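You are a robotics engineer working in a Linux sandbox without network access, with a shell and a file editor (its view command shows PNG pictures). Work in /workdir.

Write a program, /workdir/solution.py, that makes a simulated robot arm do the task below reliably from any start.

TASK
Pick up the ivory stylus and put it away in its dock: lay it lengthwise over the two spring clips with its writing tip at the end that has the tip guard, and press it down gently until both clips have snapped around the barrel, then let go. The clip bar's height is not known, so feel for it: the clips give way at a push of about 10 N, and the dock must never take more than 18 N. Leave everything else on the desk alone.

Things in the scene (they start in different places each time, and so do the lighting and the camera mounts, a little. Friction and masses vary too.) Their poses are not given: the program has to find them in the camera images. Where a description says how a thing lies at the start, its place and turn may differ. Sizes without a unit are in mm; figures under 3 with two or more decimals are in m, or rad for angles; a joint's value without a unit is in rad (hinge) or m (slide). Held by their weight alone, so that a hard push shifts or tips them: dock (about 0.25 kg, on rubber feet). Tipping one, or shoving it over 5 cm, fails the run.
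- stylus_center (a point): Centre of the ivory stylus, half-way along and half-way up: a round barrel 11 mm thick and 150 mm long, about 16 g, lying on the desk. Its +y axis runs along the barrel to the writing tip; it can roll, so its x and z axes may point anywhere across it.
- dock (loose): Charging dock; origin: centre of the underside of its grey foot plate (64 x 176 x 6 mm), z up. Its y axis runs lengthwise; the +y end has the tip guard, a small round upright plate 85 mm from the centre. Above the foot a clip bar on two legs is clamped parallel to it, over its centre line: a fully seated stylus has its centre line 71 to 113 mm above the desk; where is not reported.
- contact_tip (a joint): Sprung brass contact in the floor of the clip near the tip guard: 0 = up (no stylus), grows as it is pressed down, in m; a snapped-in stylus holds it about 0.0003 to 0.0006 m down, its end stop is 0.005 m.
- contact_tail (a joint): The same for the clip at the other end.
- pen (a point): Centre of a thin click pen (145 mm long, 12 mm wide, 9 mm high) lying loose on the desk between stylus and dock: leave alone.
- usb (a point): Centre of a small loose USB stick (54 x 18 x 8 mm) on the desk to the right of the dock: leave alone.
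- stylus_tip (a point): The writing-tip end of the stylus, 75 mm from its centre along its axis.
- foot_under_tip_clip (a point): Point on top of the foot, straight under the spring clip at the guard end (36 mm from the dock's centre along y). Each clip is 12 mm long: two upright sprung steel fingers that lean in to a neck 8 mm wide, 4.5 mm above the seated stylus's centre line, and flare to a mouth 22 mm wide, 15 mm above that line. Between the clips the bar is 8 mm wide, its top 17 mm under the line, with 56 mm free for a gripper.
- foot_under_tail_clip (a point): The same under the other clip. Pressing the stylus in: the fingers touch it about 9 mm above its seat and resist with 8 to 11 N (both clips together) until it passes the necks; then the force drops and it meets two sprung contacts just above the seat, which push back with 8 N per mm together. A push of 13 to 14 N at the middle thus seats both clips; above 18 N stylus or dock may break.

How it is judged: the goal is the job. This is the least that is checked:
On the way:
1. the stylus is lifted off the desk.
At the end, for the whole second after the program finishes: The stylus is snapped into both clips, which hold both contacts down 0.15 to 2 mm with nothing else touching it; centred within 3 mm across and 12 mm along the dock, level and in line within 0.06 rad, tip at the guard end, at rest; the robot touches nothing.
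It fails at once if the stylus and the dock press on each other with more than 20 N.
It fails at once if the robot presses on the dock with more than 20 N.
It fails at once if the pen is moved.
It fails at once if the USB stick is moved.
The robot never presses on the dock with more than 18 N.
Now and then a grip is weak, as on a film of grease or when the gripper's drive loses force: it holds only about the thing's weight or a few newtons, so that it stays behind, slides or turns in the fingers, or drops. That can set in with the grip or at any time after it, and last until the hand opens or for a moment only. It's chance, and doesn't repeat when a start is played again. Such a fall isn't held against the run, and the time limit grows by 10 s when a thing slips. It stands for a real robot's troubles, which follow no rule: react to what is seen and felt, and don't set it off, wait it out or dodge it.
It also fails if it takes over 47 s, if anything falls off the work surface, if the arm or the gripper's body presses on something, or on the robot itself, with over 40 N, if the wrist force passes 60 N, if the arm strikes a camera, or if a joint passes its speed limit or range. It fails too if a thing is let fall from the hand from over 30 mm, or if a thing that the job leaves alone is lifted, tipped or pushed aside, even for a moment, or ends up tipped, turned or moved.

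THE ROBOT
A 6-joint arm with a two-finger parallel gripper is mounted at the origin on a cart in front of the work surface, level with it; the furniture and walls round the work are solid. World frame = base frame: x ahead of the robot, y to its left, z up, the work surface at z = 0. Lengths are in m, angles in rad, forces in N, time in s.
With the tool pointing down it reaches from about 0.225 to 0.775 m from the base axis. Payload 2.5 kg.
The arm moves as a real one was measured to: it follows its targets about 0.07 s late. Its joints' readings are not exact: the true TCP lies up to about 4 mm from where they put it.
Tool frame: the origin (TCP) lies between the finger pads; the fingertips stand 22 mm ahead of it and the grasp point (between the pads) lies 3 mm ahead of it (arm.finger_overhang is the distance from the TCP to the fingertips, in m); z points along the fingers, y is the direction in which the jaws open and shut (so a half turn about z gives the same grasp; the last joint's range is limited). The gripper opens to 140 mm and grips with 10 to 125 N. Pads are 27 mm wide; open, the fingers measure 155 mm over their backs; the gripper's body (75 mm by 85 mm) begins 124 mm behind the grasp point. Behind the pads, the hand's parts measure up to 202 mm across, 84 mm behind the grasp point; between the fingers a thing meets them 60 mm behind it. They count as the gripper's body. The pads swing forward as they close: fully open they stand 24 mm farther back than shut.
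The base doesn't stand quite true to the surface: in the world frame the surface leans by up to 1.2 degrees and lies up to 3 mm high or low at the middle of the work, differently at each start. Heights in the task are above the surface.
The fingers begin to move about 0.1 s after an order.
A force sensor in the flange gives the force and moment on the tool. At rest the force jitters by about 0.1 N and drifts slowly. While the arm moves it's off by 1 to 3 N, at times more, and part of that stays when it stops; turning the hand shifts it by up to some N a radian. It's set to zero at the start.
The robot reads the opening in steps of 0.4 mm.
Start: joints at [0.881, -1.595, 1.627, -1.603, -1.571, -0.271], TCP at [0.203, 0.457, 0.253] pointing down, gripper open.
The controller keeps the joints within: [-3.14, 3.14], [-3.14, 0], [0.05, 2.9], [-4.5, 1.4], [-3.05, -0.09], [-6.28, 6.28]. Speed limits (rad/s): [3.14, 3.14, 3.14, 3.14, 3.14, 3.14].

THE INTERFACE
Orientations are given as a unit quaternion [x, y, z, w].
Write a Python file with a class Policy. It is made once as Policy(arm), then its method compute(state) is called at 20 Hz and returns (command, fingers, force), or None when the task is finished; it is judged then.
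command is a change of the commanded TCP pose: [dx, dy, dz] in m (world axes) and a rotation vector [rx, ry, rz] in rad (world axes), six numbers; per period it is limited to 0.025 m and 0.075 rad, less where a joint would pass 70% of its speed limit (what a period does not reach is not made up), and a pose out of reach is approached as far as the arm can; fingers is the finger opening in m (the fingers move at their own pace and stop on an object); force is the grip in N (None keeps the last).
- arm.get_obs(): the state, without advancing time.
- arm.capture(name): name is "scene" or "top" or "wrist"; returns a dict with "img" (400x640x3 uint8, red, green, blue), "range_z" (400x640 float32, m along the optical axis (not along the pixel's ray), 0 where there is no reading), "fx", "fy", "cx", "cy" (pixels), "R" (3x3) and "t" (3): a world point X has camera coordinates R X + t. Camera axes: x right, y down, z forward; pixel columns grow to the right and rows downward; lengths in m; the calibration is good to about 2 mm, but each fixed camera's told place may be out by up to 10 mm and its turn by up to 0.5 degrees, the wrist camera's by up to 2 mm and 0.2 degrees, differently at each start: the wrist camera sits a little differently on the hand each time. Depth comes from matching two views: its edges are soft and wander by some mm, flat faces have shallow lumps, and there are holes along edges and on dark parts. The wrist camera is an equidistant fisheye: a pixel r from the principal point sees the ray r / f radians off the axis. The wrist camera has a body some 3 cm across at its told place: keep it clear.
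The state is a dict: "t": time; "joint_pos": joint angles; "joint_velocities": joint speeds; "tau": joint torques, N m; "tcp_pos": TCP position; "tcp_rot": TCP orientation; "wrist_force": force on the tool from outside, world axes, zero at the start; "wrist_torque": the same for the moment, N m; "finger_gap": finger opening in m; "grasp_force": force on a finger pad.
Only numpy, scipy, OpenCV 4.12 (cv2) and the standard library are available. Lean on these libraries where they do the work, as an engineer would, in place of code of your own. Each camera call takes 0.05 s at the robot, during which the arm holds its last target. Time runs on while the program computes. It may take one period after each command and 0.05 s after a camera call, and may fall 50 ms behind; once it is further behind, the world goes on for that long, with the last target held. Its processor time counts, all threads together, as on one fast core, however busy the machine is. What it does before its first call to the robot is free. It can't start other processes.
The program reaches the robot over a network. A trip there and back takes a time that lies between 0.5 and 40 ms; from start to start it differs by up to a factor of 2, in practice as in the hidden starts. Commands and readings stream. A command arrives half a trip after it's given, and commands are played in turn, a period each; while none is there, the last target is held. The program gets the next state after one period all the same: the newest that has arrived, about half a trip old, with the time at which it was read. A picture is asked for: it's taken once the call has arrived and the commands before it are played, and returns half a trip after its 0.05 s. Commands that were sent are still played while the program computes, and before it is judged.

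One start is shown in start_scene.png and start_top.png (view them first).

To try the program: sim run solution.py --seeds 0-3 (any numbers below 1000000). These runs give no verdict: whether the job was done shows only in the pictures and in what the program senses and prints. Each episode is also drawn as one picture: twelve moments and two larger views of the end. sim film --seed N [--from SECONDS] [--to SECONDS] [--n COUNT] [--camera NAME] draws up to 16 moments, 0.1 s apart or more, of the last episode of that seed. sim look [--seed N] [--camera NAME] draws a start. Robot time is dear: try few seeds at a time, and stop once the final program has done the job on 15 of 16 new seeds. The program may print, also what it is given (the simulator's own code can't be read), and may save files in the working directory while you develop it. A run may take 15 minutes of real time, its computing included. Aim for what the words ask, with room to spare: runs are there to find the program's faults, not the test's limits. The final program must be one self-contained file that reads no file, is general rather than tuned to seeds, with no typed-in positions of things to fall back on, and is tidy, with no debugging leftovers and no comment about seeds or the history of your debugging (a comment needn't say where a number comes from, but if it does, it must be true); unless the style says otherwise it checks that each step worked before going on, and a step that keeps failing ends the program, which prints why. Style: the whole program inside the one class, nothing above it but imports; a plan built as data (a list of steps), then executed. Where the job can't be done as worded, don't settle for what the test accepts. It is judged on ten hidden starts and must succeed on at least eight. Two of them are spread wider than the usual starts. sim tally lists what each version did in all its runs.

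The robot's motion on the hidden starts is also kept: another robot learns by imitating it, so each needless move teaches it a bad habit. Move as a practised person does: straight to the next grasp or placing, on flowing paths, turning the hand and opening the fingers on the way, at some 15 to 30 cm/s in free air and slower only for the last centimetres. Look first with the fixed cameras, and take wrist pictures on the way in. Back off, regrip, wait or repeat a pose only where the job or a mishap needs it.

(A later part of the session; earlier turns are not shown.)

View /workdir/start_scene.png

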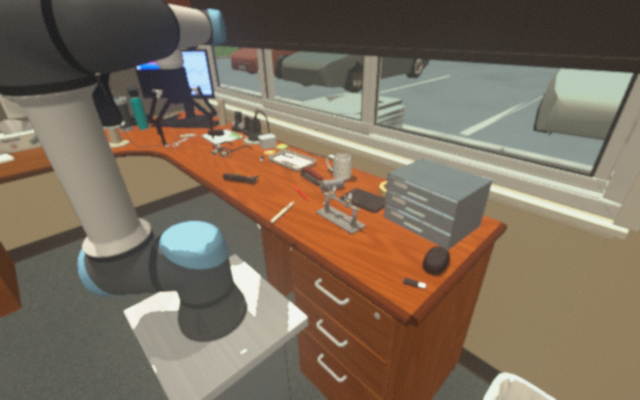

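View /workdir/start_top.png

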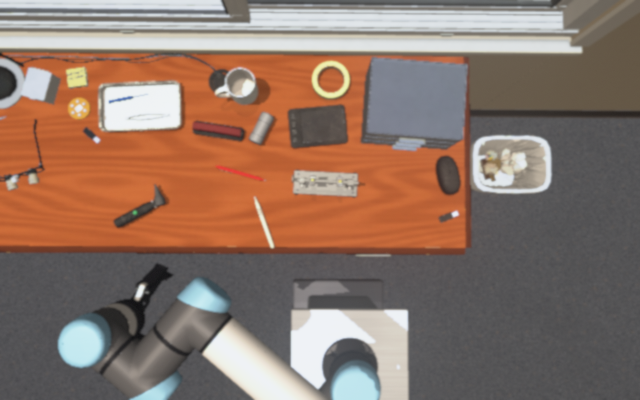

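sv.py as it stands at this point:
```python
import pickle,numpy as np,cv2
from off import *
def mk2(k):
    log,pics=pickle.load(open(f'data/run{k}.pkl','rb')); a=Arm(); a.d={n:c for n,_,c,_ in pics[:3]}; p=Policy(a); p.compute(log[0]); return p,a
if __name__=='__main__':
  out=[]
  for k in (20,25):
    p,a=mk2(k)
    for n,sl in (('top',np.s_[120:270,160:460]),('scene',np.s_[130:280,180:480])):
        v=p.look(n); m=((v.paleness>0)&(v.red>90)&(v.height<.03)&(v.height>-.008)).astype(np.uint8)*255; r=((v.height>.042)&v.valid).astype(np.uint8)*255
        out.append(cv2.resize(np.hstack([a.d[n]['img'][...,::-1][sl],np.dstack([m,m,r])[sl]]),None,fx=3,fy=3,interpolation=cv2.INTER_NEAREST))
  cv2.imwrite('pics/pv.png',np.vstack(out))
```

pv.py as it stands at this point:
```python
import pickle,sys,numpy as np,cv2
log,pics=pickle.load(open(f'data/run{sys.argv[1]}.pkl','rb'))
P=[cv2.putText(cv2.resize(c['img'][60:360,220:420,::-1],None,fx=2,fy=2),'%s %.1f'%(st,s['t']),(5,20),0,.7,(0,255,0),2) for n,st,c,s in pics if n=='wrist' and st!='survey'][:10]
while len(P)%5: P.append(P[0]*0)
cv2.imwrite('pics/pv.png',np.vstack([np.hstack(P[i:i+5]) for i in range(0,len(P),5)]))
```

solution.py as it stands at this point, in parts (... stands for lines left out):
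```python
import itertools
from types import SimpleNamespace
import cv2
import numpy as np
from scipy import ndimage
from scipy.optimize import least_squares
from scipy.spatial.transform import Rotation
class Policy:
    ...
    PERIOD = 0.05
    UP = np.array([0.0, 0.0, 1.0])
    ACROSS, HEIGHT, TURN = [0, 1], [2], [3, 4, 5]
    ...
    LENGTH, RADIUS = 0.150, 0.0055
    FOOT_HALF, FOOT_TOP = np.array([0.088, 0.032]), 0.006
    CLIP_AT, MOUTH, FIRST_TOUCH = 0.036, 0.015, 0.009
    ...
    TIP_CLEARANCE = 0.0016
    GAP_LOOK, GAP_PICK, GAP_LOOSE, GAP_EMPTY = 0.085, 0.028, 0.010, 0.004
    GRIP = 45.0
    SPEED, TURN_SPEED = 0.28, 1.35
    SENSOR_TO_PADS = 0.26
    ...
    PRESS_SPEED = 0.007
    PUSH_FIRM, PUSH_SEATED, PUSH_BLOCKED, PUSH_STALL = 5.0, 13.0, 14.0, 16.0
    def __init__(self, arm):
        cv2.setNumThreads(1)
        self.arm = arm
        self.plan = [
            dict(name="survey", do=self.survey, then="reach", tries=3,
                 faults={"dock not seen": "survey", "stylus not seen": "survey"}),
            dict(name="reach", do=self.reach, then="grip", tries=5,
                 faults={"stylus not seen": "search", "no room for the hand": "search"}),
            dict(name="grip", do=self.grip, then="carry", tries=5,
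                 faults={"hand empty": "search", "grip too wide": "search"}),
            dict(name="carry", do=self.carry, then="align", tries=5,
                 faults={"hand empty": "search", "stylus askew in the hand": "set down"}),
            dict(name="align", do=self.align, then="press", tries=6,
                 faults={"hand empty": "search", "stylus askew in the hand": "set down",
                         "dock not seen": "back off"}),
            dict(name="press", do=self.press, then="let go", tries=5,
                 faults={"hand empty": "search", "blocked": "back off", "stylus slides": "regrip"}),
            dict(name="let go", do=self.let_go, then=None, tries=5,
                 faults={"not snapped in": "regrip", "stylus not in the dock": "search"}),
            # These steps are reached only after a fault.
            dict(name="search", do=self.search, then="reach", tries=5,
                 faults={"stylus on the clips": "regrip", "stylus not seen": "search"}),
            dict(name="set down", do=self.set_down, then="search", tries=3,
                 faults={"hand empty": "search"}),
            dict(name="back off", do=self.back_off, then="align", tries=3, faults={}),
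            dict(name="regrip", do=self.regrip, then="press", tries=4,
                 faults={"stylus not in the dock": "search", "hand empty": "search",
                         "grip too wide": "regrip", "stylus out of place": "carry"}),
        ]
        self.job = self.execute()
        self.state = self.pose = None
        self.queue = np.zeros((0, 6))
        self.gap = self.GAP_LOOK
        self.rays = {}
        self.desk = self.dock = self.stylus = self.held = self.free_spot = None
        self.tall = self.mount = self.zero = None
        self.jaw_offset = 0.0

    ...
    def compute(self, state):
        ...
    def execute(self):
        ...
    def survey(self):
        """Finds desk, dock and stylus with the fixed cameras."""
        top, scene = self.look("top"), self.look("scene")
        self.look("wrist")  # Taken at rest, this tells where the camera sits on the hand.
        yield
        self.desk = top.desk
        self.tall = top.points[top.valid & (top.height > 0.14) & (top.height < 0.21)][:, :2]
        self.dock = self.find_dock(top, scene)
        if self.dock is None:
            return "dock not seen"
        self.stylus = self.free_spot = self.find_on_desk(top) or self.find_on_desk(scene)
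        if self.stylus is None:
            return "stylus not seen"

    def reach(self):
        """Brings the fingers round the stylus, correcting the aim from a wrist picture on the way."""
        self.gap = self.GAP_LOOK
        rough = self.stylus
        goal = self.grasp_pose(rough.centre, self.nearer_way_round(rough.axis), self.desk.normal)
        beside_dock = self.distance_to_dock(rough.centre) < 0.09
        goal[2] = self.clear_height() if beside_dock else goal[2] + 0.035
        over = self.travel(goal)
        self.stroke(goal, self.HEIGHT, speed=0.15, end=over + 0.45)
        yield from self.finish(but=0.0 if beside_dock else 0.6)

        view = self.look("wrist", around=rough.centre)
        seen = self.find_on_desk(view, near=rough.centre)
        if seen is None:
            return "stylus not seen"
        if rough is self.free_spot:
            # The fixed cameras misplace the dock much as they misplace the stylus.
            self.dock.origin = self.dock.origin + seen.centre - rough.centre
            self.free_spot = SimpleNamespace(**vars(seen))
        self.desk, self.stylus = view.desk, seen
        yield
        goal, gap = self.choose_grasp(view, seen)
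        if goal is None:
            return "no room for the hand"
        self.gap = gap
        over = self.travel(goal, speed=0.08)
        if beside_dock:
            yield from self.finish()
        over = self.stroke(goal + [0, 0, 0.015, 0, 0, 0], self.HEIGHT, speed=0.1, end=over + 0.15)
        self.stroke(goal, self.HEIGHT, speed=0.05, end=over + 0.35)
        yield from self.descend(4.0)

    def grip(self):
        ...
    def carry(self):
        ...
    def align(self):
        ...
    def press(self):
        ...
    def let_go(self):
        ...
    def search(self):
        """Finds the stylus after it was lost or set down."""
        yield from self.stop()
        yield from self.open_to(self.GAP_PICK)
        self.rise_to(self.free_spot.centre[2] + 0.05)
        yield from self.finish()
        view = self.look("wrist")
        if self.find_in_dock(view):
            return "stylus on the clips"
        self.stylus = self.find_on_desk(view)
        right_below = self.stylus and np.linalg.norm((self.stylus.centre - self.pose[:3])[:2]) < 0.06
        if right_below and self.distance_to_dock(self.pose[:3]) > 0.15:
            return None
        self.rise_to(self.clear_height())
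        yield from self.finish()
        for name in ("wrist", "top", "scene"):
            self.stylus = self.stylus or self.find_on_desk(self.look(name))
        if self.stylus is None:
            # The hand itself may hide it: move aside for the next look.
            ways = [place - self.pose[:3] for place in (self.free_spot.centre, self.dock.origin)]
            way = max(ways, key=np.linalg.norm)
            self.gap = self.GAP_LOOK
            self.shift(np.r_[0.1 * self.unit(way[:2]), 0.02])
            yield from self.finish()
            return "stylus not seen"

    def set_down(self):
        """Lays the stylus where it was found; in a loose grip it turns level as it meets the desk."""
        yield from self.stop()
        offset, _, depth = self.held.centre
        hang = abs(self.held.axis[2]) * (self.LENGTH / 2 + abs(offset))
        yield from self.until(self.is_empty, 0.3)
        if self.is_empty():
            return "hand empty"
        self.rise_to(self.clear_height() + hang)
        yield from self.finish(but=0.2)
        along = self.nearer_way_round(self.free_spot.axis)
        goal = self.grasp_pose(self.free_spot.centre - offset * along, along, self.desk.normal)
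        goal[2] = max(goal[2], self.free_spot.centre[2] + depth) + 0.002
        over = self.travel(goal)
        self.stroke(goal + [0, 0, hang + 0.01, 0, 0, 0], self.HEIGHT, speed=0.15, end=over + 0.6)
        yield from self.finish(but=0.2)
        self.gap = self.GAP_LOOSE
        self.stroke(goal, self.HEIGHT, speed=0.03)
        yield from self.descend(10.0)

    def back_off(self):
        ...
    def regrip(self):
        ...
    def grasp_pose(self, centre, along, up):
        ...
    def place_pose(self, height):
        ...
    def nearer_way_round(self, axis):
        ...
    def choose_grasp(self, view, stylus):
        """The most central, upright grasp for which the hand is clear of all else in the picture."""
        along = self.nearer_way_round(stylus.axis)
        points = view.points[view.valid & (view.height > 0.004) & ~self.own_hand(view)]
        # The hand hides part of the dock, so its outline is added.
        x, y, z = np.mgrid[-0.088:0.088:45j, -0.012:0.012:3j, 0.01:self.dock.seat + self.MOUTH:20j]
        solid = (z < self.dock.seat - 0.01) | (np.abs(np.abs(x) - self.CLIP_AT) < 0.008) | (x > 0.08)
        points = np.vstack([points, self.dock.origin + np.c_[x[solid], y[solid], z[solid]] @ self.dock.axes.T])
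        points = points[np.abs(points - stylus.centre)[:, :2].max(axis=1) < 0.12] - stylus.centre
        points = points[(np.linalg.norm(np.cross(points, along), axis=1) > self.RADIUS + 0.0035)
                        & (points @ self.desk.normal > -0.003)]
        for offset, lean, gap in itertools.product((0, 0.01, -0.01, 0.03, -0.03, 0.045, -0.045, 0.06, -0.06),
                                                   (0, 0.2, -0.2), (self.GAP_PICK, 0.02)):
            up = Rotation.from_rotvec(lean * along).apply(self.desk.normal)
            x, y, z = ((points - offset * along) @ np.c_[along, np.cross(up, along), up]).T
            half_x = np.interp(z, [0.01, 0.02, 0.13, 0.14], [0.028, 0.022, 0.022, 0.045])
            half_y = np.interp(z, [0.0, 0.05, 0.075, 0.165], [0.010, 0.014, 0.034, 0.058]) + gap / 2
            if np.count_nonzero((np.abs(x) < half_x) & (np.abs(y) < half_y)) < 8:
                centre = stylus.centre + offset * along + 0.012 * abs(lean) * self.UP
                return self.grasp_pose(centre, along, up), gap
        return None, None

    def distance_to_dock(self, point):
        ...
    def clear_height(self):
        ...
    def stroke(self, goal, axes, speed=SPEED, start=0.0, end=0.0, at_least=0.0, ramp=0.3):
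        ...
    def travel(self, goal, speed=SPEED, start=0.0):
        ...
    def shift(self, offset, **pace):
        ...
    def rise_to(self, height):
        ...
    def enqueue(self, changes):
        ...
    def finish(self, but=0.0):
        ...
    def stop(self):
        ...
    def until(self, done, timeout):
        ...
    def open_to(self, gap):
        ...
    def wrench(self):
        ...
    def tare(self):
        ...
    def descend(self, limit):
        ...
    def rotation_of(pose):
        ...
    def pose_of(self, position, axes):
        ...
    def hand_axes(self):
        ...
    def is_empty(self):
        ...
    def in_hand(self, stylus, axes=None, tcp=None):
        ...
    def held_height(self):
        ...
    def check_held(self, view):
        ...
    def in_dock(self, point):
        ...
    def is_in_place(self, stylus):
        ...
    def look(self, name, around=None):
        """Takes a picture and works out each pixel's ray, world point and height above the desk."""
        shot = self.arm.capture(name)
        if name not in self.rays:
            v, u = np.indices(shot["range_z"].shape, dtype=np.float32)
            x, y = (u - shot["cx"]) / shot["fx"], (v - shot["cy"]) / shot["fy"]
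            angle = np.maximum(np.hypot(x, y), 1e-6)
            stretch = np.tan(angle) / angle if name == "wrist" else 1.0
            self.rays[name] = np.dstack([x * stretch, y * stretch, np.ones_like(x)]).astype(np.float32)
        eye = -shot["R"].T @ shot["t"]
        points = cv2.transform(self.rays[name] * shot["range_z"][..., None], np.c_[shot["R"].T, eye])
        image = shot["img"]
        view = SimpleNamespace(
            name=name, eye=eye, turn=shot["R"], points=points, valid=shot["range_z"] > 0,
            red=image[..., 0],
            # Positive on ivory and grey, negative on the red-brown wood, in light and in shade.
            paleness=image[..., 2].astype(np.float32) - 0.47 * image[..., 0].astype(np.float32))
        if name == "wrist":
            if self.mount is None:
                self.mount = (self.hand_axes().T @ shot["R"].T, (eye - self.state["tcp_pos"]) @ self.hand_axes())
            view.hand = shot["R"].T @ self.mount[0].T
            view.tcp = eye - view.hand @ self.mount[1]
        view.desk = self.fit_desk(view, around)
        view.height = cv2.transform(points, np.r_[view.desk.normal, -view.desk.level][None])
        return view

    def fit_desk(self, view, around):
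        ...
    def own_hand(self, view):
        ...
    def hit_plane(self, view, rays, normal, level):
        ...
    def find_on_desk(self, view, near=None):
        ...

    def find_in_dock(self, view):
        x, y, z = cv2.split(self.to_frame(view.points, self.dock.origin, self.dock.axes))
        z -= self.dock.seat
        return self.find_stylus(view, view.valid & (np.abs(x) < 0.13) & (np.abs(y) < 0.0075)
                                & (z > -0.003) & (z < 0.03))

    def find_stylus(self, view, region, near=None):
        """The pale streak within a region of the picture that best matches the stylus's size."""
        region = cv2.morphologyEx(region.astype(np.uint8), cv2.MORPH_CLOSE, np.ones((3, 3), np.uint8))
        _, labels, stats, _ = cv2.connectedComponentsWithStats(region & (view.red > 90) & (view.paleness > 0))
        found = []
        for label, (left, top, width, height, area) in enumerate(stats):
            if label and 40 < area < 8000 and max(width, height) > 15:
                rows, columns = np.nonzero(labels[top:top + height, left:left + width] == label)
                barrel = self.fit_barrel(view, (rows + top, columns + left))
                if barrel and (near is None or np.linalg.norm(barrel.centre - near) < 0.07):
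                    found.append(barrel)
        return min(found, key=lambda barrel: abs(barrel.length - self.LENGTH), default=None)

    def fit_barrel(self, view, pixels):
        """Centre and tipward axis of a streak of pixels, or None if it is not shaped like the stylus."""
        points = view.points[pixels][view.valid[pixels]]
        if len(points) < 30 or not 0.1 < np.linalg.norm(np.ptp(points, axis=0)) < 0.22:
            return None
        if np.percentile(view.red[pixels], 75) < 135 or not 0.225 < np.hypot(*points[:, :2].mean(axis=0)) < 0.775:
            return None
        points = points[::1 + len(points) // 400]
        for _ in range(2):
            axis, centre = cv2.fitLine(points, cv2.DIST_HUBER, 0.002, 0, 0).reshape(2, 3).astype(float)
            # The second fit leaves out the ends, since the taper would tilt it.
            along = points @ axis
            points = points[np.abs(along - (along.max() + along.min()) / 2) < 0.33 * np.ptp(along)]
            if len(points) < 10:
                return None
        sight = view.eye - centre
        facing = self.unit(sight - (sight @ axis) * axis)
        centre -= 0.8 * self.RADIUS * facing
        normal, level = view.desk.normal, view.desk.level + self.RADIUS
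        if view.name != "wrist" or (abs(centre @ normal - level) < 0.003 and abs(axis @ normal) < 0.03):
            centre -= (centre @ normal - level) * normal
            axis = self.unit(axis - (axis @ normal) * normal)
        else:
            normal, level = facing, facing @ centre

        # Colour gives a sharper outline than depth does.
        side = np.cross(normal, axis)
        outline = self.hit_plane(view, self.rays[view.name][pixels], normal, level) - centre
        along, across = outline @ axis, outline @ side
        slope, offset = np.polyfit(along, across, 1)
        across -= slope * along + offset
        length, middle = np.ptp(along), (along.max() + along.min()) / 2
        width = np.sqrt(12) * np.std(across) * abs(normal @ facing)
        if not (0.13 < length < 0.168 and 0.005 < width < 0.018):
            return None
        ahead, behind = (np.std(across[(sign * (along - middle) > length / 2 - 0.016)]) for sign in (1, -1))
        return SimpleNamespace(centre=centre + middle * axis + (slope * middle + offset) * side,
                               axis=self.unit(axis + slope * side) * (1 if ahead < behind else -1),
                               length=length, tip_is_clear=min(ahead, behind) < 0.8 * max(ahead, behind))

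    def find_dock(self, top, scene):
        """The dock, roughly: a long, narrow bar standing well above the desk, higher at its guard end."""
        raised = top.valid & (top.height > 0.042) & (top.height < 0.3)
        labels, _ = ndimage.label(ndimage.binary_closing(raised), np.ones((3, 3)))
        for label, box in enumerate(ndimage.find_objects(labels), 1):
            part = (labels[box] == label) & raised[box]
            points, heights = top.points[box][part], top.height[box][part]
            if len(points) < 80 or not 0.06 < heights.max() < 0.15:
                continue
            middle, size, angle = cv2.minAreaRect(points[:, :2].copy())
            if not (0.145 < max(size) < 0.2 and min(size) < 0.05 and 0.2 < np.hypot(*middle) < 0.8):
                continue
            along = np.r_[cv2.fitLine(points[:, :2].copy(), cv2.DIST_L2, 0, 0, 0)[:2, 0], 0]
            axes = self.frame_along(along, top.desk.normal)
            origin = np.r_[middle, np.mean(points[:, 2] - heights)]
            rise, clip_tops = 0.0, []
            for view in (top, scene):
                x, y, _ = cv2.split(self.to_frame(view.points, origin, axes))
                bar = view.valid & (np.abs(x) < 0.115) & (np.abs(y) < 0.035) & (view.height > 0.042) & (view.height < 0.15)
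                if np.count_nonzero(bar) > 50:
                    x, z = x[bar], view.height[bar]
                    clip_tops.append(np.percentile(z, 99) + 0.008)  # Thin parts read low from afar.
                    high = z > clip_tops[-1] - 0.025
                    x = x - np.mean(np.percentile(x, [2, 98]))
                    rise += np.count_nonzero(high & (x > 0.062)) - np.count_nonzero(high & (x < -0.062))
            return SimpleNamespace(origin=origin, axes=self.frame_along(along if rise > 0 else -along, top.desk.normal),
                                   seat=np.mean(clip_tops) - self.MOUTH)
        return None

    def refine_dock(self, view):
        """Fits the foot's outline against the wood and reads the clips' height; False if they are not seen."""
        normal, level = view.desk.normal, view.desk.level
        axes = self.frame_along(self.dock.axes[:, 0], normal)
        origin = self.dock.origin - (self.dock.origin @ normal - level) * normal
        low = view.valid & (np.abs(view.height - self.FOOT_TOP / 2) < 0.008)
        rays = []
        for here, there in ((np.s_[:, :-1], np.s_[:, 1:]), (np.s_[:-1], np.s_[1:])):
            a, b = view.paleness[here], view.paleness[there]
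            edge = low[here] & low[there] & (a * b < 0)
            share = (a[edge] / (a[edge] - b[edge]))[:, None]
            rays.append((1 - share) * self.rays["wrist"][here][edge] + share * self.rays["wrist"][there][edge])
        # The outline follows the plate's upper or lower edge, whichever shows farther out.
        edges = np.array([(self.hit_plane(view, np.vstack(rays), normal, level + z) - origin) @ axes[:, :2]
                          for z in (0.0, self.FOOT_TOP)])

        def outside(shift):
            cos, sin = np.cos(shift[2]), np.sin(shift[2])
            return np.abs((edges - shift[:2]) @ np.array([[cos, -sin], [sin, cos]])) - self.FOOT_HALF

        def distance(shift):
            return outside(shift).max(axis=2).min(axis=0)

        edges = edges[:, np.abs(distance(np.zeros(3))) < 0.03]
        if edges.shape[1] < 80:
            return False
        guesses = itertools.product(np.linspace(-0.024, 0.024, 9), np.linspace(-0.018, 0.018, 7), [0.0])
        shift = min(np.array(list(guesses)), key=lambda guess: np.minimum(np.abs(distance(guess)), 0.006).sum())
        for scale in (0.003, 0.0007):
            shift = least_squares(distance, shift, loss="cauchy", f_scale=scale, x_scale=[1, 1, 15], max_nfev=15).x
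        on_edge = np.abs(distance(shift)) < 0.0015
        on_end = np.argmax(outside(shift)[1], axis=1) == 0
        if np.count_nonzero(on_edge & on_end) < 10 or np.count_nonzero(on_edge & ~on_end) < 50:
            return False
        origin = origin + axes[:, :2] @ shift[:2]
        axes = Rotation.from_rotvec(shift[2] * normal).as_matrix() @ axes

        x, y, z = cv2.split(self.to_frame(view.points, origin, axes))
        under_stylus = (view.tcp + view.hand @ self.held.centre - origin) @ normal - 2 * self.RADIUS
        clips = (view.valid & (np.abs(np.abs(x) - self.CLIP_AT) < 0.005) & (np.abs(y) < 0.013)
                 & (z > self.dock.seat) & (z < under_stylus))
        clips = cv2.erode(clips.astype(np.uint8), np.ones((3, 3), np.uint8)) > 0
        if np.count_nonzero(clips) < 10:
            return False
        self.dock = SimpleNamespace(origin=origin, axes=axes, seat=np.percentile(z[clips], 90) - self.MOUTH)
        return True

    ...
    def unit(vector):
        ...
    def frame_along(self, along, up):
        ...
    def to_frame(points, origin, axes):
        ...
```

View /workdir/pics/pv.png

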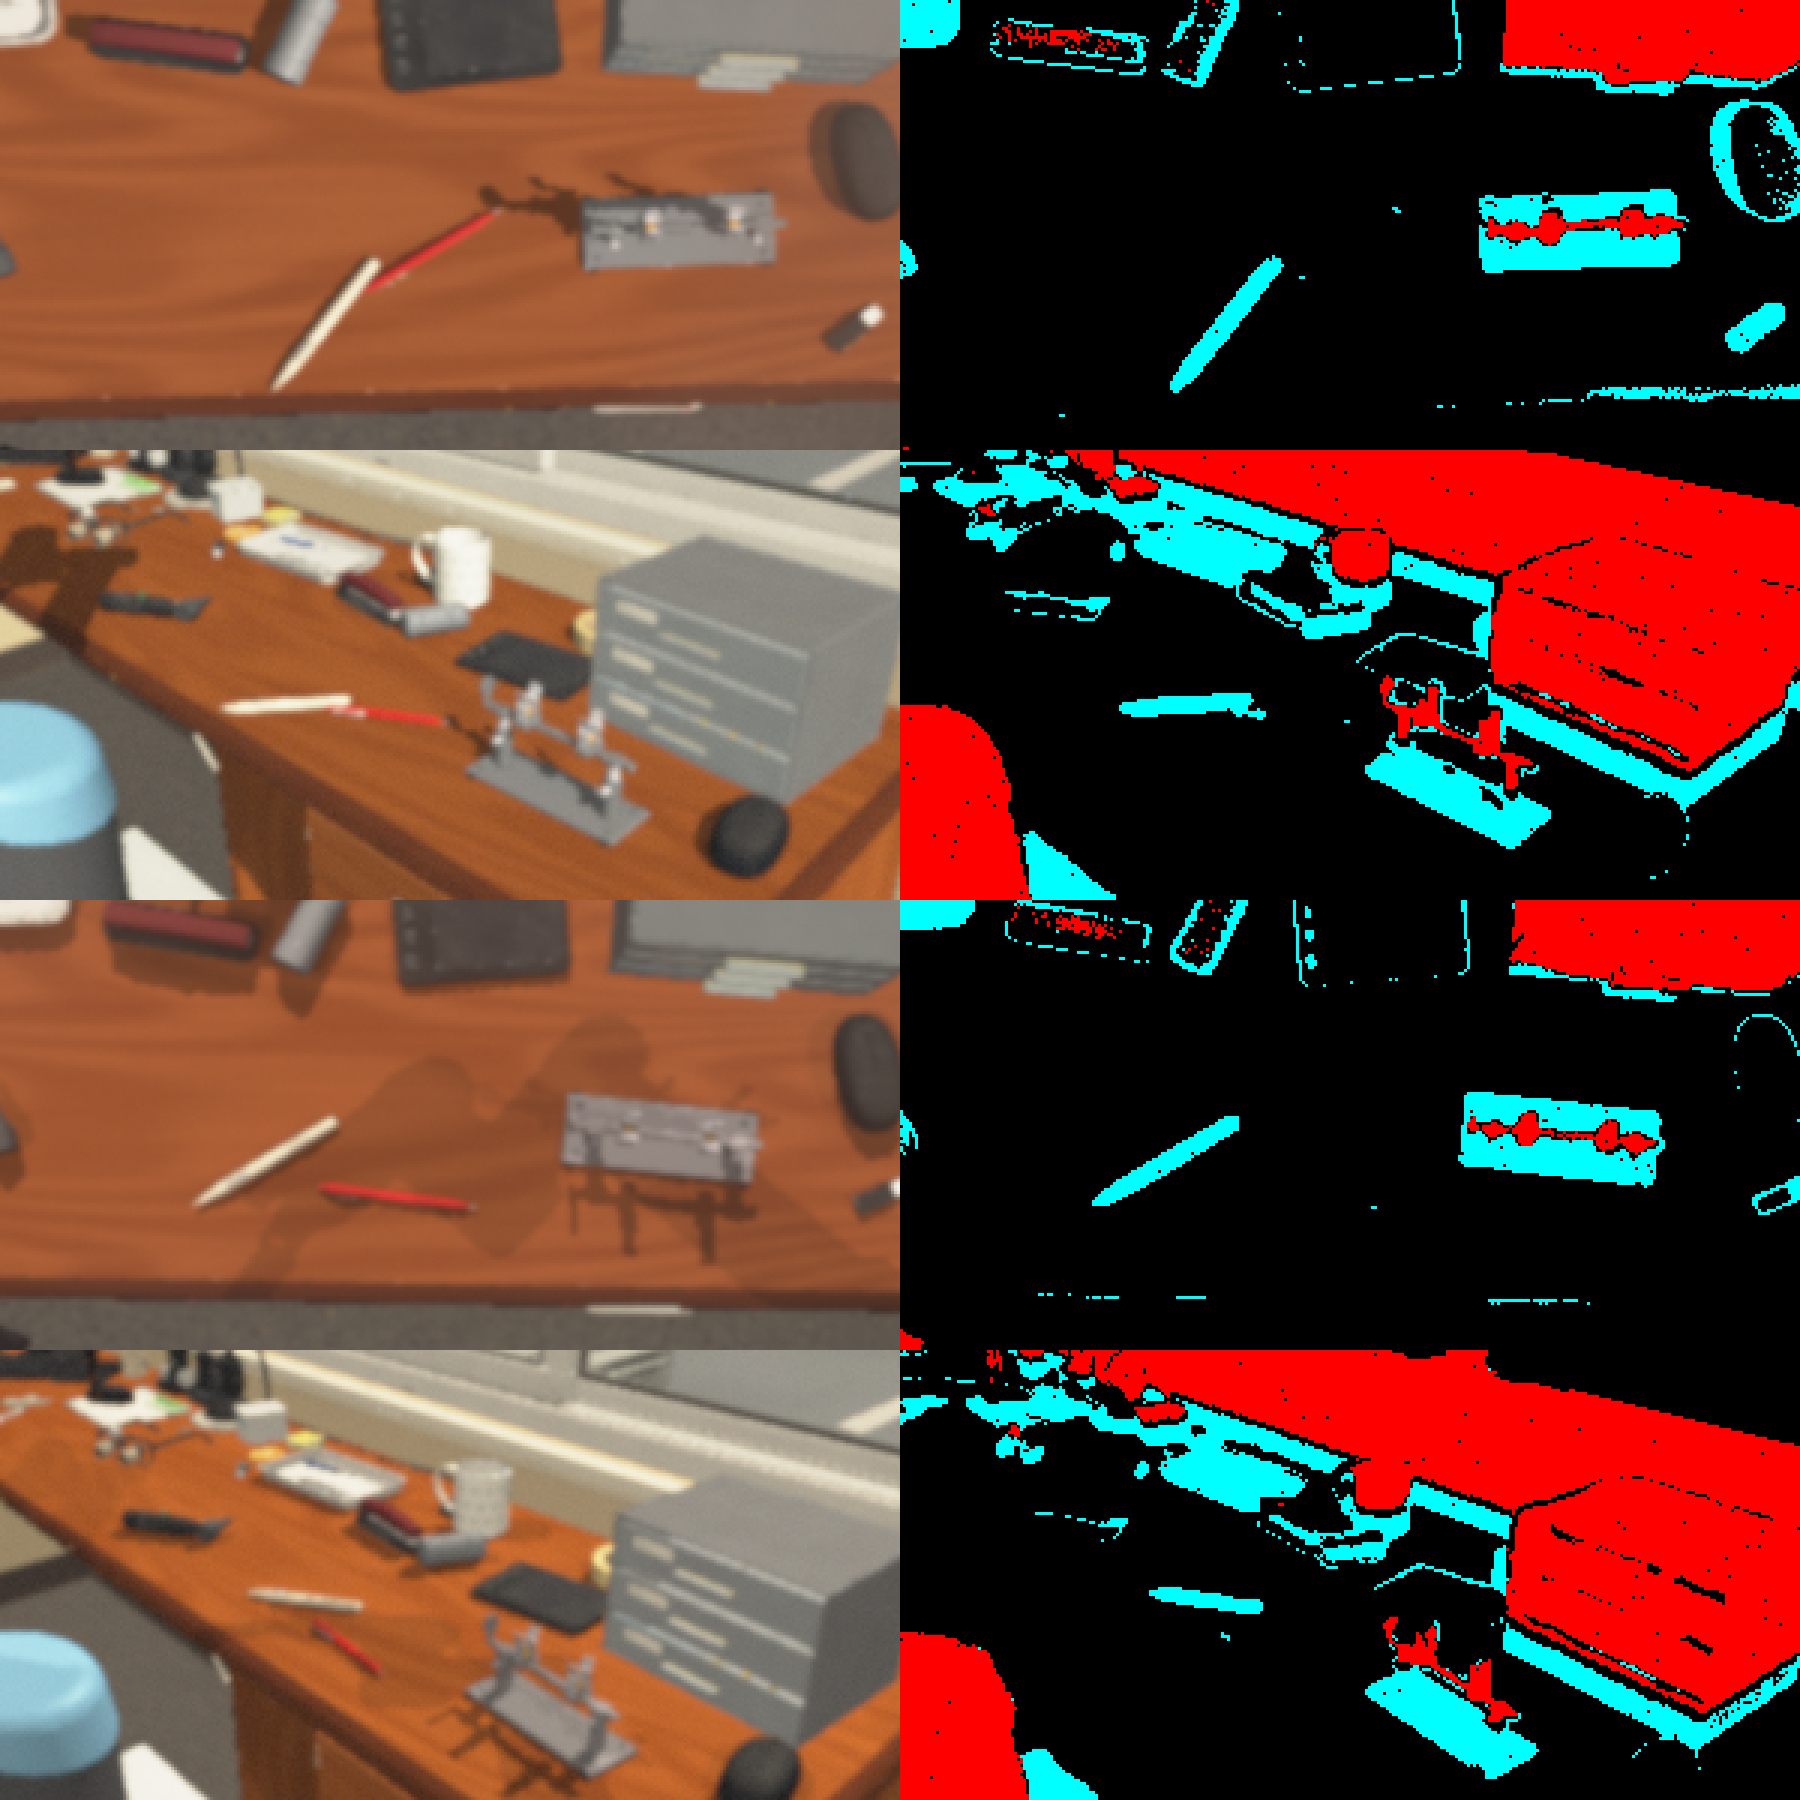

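```bash
cd /workdir; python3 - <<'E'
s=open('solution.py').read()
def rep(a,b,n=1):
    global s
    assert s.count(a)==n,(a,s.count(a)); s=s.replace(a,b)
def between(a,b,new):
    global s
    i=s.index(a); j=s.index(b,i); s=s[:i]+new+s[j:]
rep("[0.028, 0.022, 0.022, 0.045]","[0.024, 0.022, 0.022, 0.045]")
between("    def find_stylus(","    def fit_barrel(",'''    def find_stylus(self, view, region, near=None):
        """The pale streak within a region of the picture that best matches the stylus's size."""
        region = cv2.morphologyEx(region.astype(np.uint8), cv2.MORPH_CLOSE, np.ones((3, 3), np.uint8))
        region &= view.red > 90
        # The fixed cameras blur the stylus, so they get the stricter threshold first.
        for threshold in (0, 15, 35) if view.name == "wrist" else (25, 10, 45):
            _, labels, stats, _ = cv2.connectedComponentsWithStats(region & (view.paleness > threshold))
            found = []
            for label, (left, top, width, height, area) in enumerate(stats):
                if label and 40 < area < 8000 and max(width, height) > 15:
                    rows, columns = np.nonzero(labels[top:top + height, left:left + width] == label)
                    barrel = self.fit_barrel(view, (rows + top, columns + left))
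                    if barrel and (near is None or np.linalg.norm(barrel.centre - near) < 0.07):
                        found.append(barrel)
            if found:
                return min(found, key=lambda barrel: abs(barrel.length - self.LENGTH))
        return None

''')
between("    def find_dock(","    def refine_dock(",'''    def find_bar(self, top):
        """Middle (on the desk) and direction of a long, narrow thing that stands as high as the dock."""
        for threshold in (0.032, 0.042, 0.052):
            raised = top.valid & (top.height > threshold) & (top.height < 0.3)
            joined = cv2.morphologyEx(raised.astype(np.uint8), cv2.MORPH_CLOSE, np.ones((3, 3), np.uint8))
            labels, _ = ndimage.label(joined, np.ones((3, 3)))
            for label, box in enumerate(ndimage.find_objects(labels), 1):
                part = (labels[box] == label) & raised[box]
                points, heights = top.points[box][part], top.height[box][part]
                if len(points) < 80 or not 0.062 < heights.max() < 0.15:
                    continue
                plan_view = points[:, :2].copy()
                middle, size, _ = cv2.minAreaRect(plan_view)
                if 0.145 < max(size) < 0.205 and min(size) < 0.055 and 0.2 < np.hypot(*middle) < 0.8:
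                    along = np.r_[cv2.fitLine(plan_view, cv2.DIST_L2, 0, 0, 0)[:2, 0], 0]
                    return np.r_[middle, np.mean(points[:, 2] - heights)], along
        return None, None

    def find_dock(self, top, scene):
        """The dock, roughly. Of its two ends, only the one with the guard is as high as the clips."""
        origin, along = self.find_bar(top)
        if origin is None:
            return None
        votes, clip_tops = 0, []
        for view in (top, scene):
            x, y, _ = cv2.split(self.to_frame(view.points, origin, self.frame_along(along, top.desk.normal)))
            bar = view.valid & (np.abs(x) < 0.115) & (np.abs(y) < 0.035) & (view.height > 0.042) & (view.height < 0.15)
            if np.count_nonzero(bar) > 50:
                x, z = x[bar] - np.mean(np.percentile(x[bar], [2, 98])), view.height[bar]
                clip_tops.append(np.percentile(z, 99) + 0.008)  # Thin parts read low from afar.
                votes += np.sign(x[(z > clip_tops[-1] - 0.025) & (np.abs(x) > 0.062)]).sum()
        if abs(votes) < 3:
            return None
        return SimpleNamespace(origin=origin, axes=self.frame_along(np.sign(votes) * along, top.desk.normal),
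                               seat=np.mean(clip_tops) - self.MOUTH, votes=votes)

    def find_free_spot(self, top, stylus):
        """A patch of bare wood, as near to the stylus as may be, with room to lay it down any way round."""
        from_stylus = top.points - stylus.centre.astype(np.float32)
        along, across, _ = cv2.split(self.to_frame(top.points, stylus.centre, self.frame_along(stylus.axis, self.UP)))
        wood = (top.paleness < 10) & (top.green > 0.42 * top.red) & (np.abs(top.height) < 0.01)
        bare = wood | ((np.abs(along) < 0.085) & (np.abs(across) < 0.013)) | ~top.valid
        bare = cv2.medianBlur(bare.astype(np.uint8), 3)
        pixel = (top.eye[2] - stylus.centre[2]) * (self.rays["top"][0, 1, 0] - self.rays["top"][0, 0, 0])
        room = cv2.distanceTransform(bare, cv2.DIST_L2, 5) * pixel
        score = np.minimum(room, 0.1) - 0.1 * np.hypot(along, across)
        best = np.unravel_index(np.argmax(np.where(wood & top.valid, score, -np.inf)), score.shape)
        return top.points[best] + (self.RADIUS - top.height[best]) * top.desk.normal

''')
rep("        from_stylus = top.points - stylus.centre.astype(np.float32)\n","")
rep("red=image[..., 0],","red=image[..., 0], green=image[..., 1],")
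rep('''        self.stylus = self.free_spot = self.find_on_desk(top) or self.find_on_desk(scene)
        if self.stylus is None:
            return "stylus not seen"
''','''        self.stylus = self.find_on_desk(top) or self.find_on_desk(scene)
        if self.stylus is None:
            return "stylus not seen"
        self.free_spot = self.find_free_spot(top, self.stylus)
''')
rep('''        if rough is self.free_spot:
            # The fixed cameras misplace the dock much as they misplace the stylus.
            self.dock.origin = self.dock.origin + seen.centre - rough.centre
            self.free_spot = SimpleNamespace(**vars(seen))
''','''        if self.survey_error is None:
            # The fixed cameras misplace everything else much as they misplace the stylus.
            self.survey_error = rough.centre - seen.centre
            self.dock.origin = self.dock.origin - self.survey_error
            self.free_spot = self.free_spot - self.survey_error
''')
rep("self.tall = self.mount","self.survey_error = self.tall = self.mount")
rep('''        along = self.nearer_way_round(self.free_spot.axis)
''','''        along = np.array([np.cos(self.pose[3]), np.sin(self.pose[3]), 0.0])
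        along = self.frame_along(along, self.desk.normal)[:, 0]
''')
s=s.replace("self.free_spot.centre","self.free_spot")
rep("Lays the stylus where it was found;","Lays the stylus on a free spot;")
open('solution.py','w').write(s)
E
cat > probe2.py <<'E'
import pickle,time
class Policy:
    def __init__(s,arm): s.arm=arm
    def compute(s,st):
        d={n:s.arm.capture(n) for n in ('top','scene','wrist')}; d['st']=st
        k=time.time_ns()//1000%10**8; pickle.dump(d,open('/workdir/data/r%d.pkl'%k,'wb')); print('LOG',k)
E
sim run probe2.py --seeds 100-129 | awk '/^seed [0-9]+:/{s=$2; sub(":","",s)} /LOG/{print "mv data/r"$2".pkl data/s"s".pkl"}' | sh
cat > sv2.py <<'E'
from sv import *
import glob
T=[]
for k in list(range(30))+list(range(100,130)):
    if k<8 or k>=100: p,a,t=mk(k)
    else: p,a=mk2(k)
    t=time.process_time(); p.compute(p.state); t=time.process_time()-t
    if p.free_spot is None: print(k,'FAIL',p.dock,p.stylus); continue
    w=p.find_on_desk(p.look('wrist')); sc=p.find_on_desk(p.look('scene'))
    print(k,round(t,3),p.dock.origin[:2],p.dock.axes[:2,0],round(p.dock.seat,3),p.dock.votes,'| len %.3f'%p.stylus.length,p.stylus.centre[:2],*[x and '%.0f/%.0f'%(1e3*np.linalg.norm(x.centre-p.stylus.centre),x.axis@p.stylus.axis) for x in (w,sc)])
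    if k>=100:
        c=a.d['top']; im=c['img'][...,::-1].copy(); q=c['R']@p.free_spot+c['t']; cv2.circle(im,(int(q[0]/q[2]*c['fx']+c['cx']),int(q[1]/q[2]*c['fy']+c['cy'])),28,(0,255,0),1); T.append(im[110:270,110:490])
cv2.imwrite('pics/pv.png',np.vstack([np.hstack(T[i:i+5]) for i in range(0,len(T)-4,5)]))
E
OPENBLAS_NUM_THREADS=1 python3 sv2.py
```

View /workdir/pics/pv.png

```text
0 0.027 [ 0.4434 -0.0557] [0.3301 0.9439] 0.103 14.0 | len 0.146 [0.5373 0.2889] 14/1 12/1
1 0.027 [0.4723 0.03  ] [-0.2898  0.957 ] 0.084 -10.0 | len 0.147 [0.3806 0.3467] 20/1 15/1
2 0.025 [ 0.5307 -0.0926] [0.2773 0.9606] 0.095 15.0 | len 0.148 [0.4781 0.3121] 19/1 13/1
3 0.023 [0.43   0.0076] [-0.0528  0.9986] 0.073 -12.0 | len 0.146 [0.513  0.3662] 8/1 13/-1
4 0.022 [0.5018 0.0939] [0.3306 0.9438] 0.094 19.0 | len 0.150 [0.5195 0.465 ] 13/1 14/1
5 0.031 [ 0.5108 -0.0454] [0.1424 0.9897] 0.072 15.0 | len 0.147 [0.4739 0.3665] 8/1 8/-1
6 0.026 [ 0.4648 -0.0282] [0.1064 0.9943] 0.111 14.0 | len 0.147 [0.4958 0.4012] 6/1 9/1
7 0.023 [0.4895 0.0179] [0.1816 0.9832] 0.081 15.0 | len 0.148 [0.454  0.2079] 10/1 4/-1
8 0.022 [ 0.434  -0.0674] [-0.072   0.9974] 0.096 -9.0 | len 0.146 [0.4338 0.2575] 7/1 11/1
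9 0.02 [0.5079 0.0269] [-0.1571  0.9876] 0.101 -8.0 | len 0.147 [0.4824 0.4315] 18/1 23/1
10 0.021 [0.4451 0.0316] [0.2451 0.9694] 0.09 14.0 | len 0.145 [0.5122 0.2636] 15/1 11/1
11 0.022 [ 0.4247 -0.1152] [0.2942 0.9557] 0.077 20.0 | len 0.145 [0.4477 0.3694] 15/1 7/-1
12 0.02 [ 0.4263 -0.0984] [0.1771 0.9842] 0.08 20.0 | len 0.149 [0.5653 0.2582] 16/1 5/1
13 0.021 [0.4503 0.0902] [0.1458 0.9893] 0.071 17.0 | len 0.144 [0.4443 0.4187] 16/1 15/1
14 0.02 [0.461  0.0349] [-0.2487  0.9685] 0.097 -4.0 | len 0.145 [0.4662 0.4017] 19/1 6/1
15 0.02 [ 0.5136 -0.0474] [0.3211 0.9469] 0.093 11.0 | len 0.146 [0.5513 0.3474] 16/1 14/1
16 0.024 [ 0.4524 -0.1289] [0.0666 0.9977] 0.098 14.0 | len 0.145 [0.5457 0.3023] 2/1 12/1
17 0.021 [0.4776 0.047 ] [0.0768 0.9969] 0.079 6.0 | len 0.143 [0.3859 0.3204] 13/1 11/1
18 0.021 [0.4402 0.0203] [0.2896 0.9571] 0.108 15.0 | len 0.150 [0.4064 0.3811] 19/1 18/1
19 0.021 [0.4851 0.0272] [0.3013 0.9534] 0.082 10.0 | len 0.145 [0.4962 0.3485] 21/1 16/1
20 0.021 [ 0.4617 -0.1041] [-0.0263  0.9995] 0.089 -15.0 | len 0.149 [0.3792 0.2169] None 7/1
21 0.021 [ 0.4765 -0.0776] [0.2672 0.9636] 0.093 20.0 | len 0.147 [0.5239 0.3702] 23/1 20/1
22 0.019 [ 0.4296 -0.1361] [-0.1154  0.9933] 0.091 -14.0 | len 0.145 [0.4347 0.326 ] 7/1 13/1
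23 0.019 [ 0.4245 -0.0989] [0.2805 0.9598] 0.098 17.0 | len 0.143 [0.406  0.3369] 7/1 8/1
24 0.021 [ 0.4845 -0.0412] [-0.016   0.9997] 0.095 -10.0 | len 0.146 [0.4396 0.3442] 18/1 6/1
25 0.02 [ 0.4526 -0.0791] [0.0773 0.9969] 0.07 16.0 | len 0.144 [0.4205 0.2768] 4/1 12/1
26 0.03 [ 0.451  -0.0691] [-0.1388  0.9903] 0.104 -11.0 | len 0.148 [0.4393 0.4434] 16/1 7/1
27 0.019 [0.5344 0.0479] [0.1058 0.9944] 0.108 8.0 | len 0.150 [0.4608 0.3574] 8/1 8/1
28 0.02 [ 0.5284 -0.0703] [0.3156 0.9489] 0.072 18.0 | len 0.145 [0.4703 0.4044] 20/1 5/1
29 0.02 [0.4603 0.0076] [0.1664 0.9858] 0.075 14.0 | len 0.148 [0.3823 0.3849] 8/1 21/1
100 0.024 [0.4436 0.0083] [0.3141 0.9493] 0.109 8.0 | len 0.150 [0.448  0.4264] 7/1 22/-1
101 0.02 [ 0.5123 -0.0719] [-0.079   0.9968] 0.085 -8.0 | len 0.144 [0.4891 0.3923] 5/1 11/1
102 0.023 [ 0.4542 -0.0014] [0.1321 0.9911] 0.098 12.0 | len 0.145 [0.4119 0.3897] 22/1 16/1
0.0 s, survey: dock not seen
103 FAIL None None
104 0.021 [ 0.5065 -0.0542] [0.2326 0.9725] 0.086 11.0 | len 0.148 [0.4405 0.4213] 14/1 16/1
105 0.02 [0.4615 0.0111] [-0.0083  1.    ] 0.085 -12.0 | len 0.149 [0.4691 0.4006] 24/1 21/1
106 0.018 [ 0.4814 -0.0858] [0.024  0.9996] 0.111 10.0 | len 0.142 [0.4996 0.2827] 2/1 12/1
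107 0.022 [ 0.5033 -0.121 ] [-0.1671  0.9859] 0.092 -11.0 | len 0.145 [0.397  0.4148] 7/1 9/1
108 0.019 [ 0.4907 -0.1187] [0.1249 0.9921] 0.082 11.0 | len 0.144 [0.4789 0.0814] None 10/-1
109 0.022 [ 0.4947 -0.0896] [0.0274 0.9993] 0.097 13.0 | len 0.148 [0.4832 0.2587] 9/1 24/-1
110 0.022 [ 0.4721 -0.0626] [-0.0104  0.9999] 0.081 -11.0 | len 0.146 [0.3928 0.3744] 18/1 17/-1
111 0.025 [0.433  0.0213] [-0.1016  0.9948] 0.103 -9.0 | len 0.139 [0.3826 0.2621] None 0/1
112 0.019 [0.4827 0.0032] [-0.3321  0.9432] 0.103 -8.0 | len 0.149 [0.3725 0.4155] 18/1 22/-1
113 0.02 [ 0.5255 -0.0261] [-0.0764  0.997 ] 0.089 -9.0 | len 0.145 [0.5374 0.3676] 14/1 24/-1
114 0.022 [ 0.4487 -0.0213] [-0.1373  0.9904] 0.096 -7.0 | len 0.147 [0.4191 0.2622] 9/1 26/1
115 0.019 [0.4278 0.0812] [-0.1963  0.9805] 0.07 -10.0 | len 0.148 [0.5325 0.4295] 5/1 12/-1
116 0.019 [0.4471 0.0943] [-0.0175  0.9998] 0.109 -9.0 | len 0.147 [0.4444 0.4139] 14/1 9/1
117 0.021 [0.4451 0.0024] [0.117 0.993] 0.091 14.0 | len 0.147 [0.4196 0.3466] 14/1 11/1
118 0.021 [0.5129 0.0678] [0.2078 0.9781] 0.089 14.0 | len 0.149 [0.465  0.4237] 11/1 14/1
119 0.019 [ 0.5112 -0.0786] [0.2524 0.9676] 0.101 14.0 | len 0.148 [0.4515 0.2453] 21/1 22/1
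120 0.019 [0.4333 0.0099] [-0.1229  0.9923] 0.094 -8.0 | len 0.147 [0.4033 0.2412] None 7/1
121 0.019 [ 0.5229 -0.1004] [-0.0354  0.9994] 0.097 -10.0 | len 0.146 [0.4464 0.3467] 6/1 11/1
122 0.022 [ 0.5135 -0.1077] [0.1845 0.9828] 0.105 13.0 | len 0.147 [0.3796 0.2479] None 13/1
123 0.019 [ 0.4913 -0.0078] [0.2155 0.9764] 0.078 15.0 | len 0.145 [0.455  0.2926] 19/1 17/1
124 0.021 [ 0.5126 -0.0251] [-0.167   0.9859] 0.098 -7.0 | len 0.145 [0.4861 0.2542] 19/1 23/1
125 0.021 [ 0.4338 -0.1247] [0.2234 0.9747] 0.075 23.0 | len 0.151 [0.3818 0.3895] 14/1 13/-1
126 0.024 [ 0.5041 -0.0379] [-0.3355  0.942 ] 0.077 -5.0 | len 0.147 [0.501  0.3131] 7/1 18/1
127 0.025 [ 0.4521 -0.1023] [-0.2701  0.9628] 0.086 -10.0 | len 0.147 [0.4792 0.3409] 20/1 16/1
0.0 s, survey: stylus not seen
128 FAIL namespace(origin=array([ 0.5053, -0.0857,  0.0045]), axes=array([[ 0.0798, -0.9968,  0.0106],
       [ 0.9968,  0.0797, -0.0083],
       [ 0.0074,  0.0112,  0.9999]]), seat=np.float32(0.07301764), votes=np.float64(15.0)) None
129 0.023 [ 0.4283 -0.0388] [-0.2699  0.9629] 0.102 -9.0 | len 0.146 [0.471 0.289] 11/1 6/1
```

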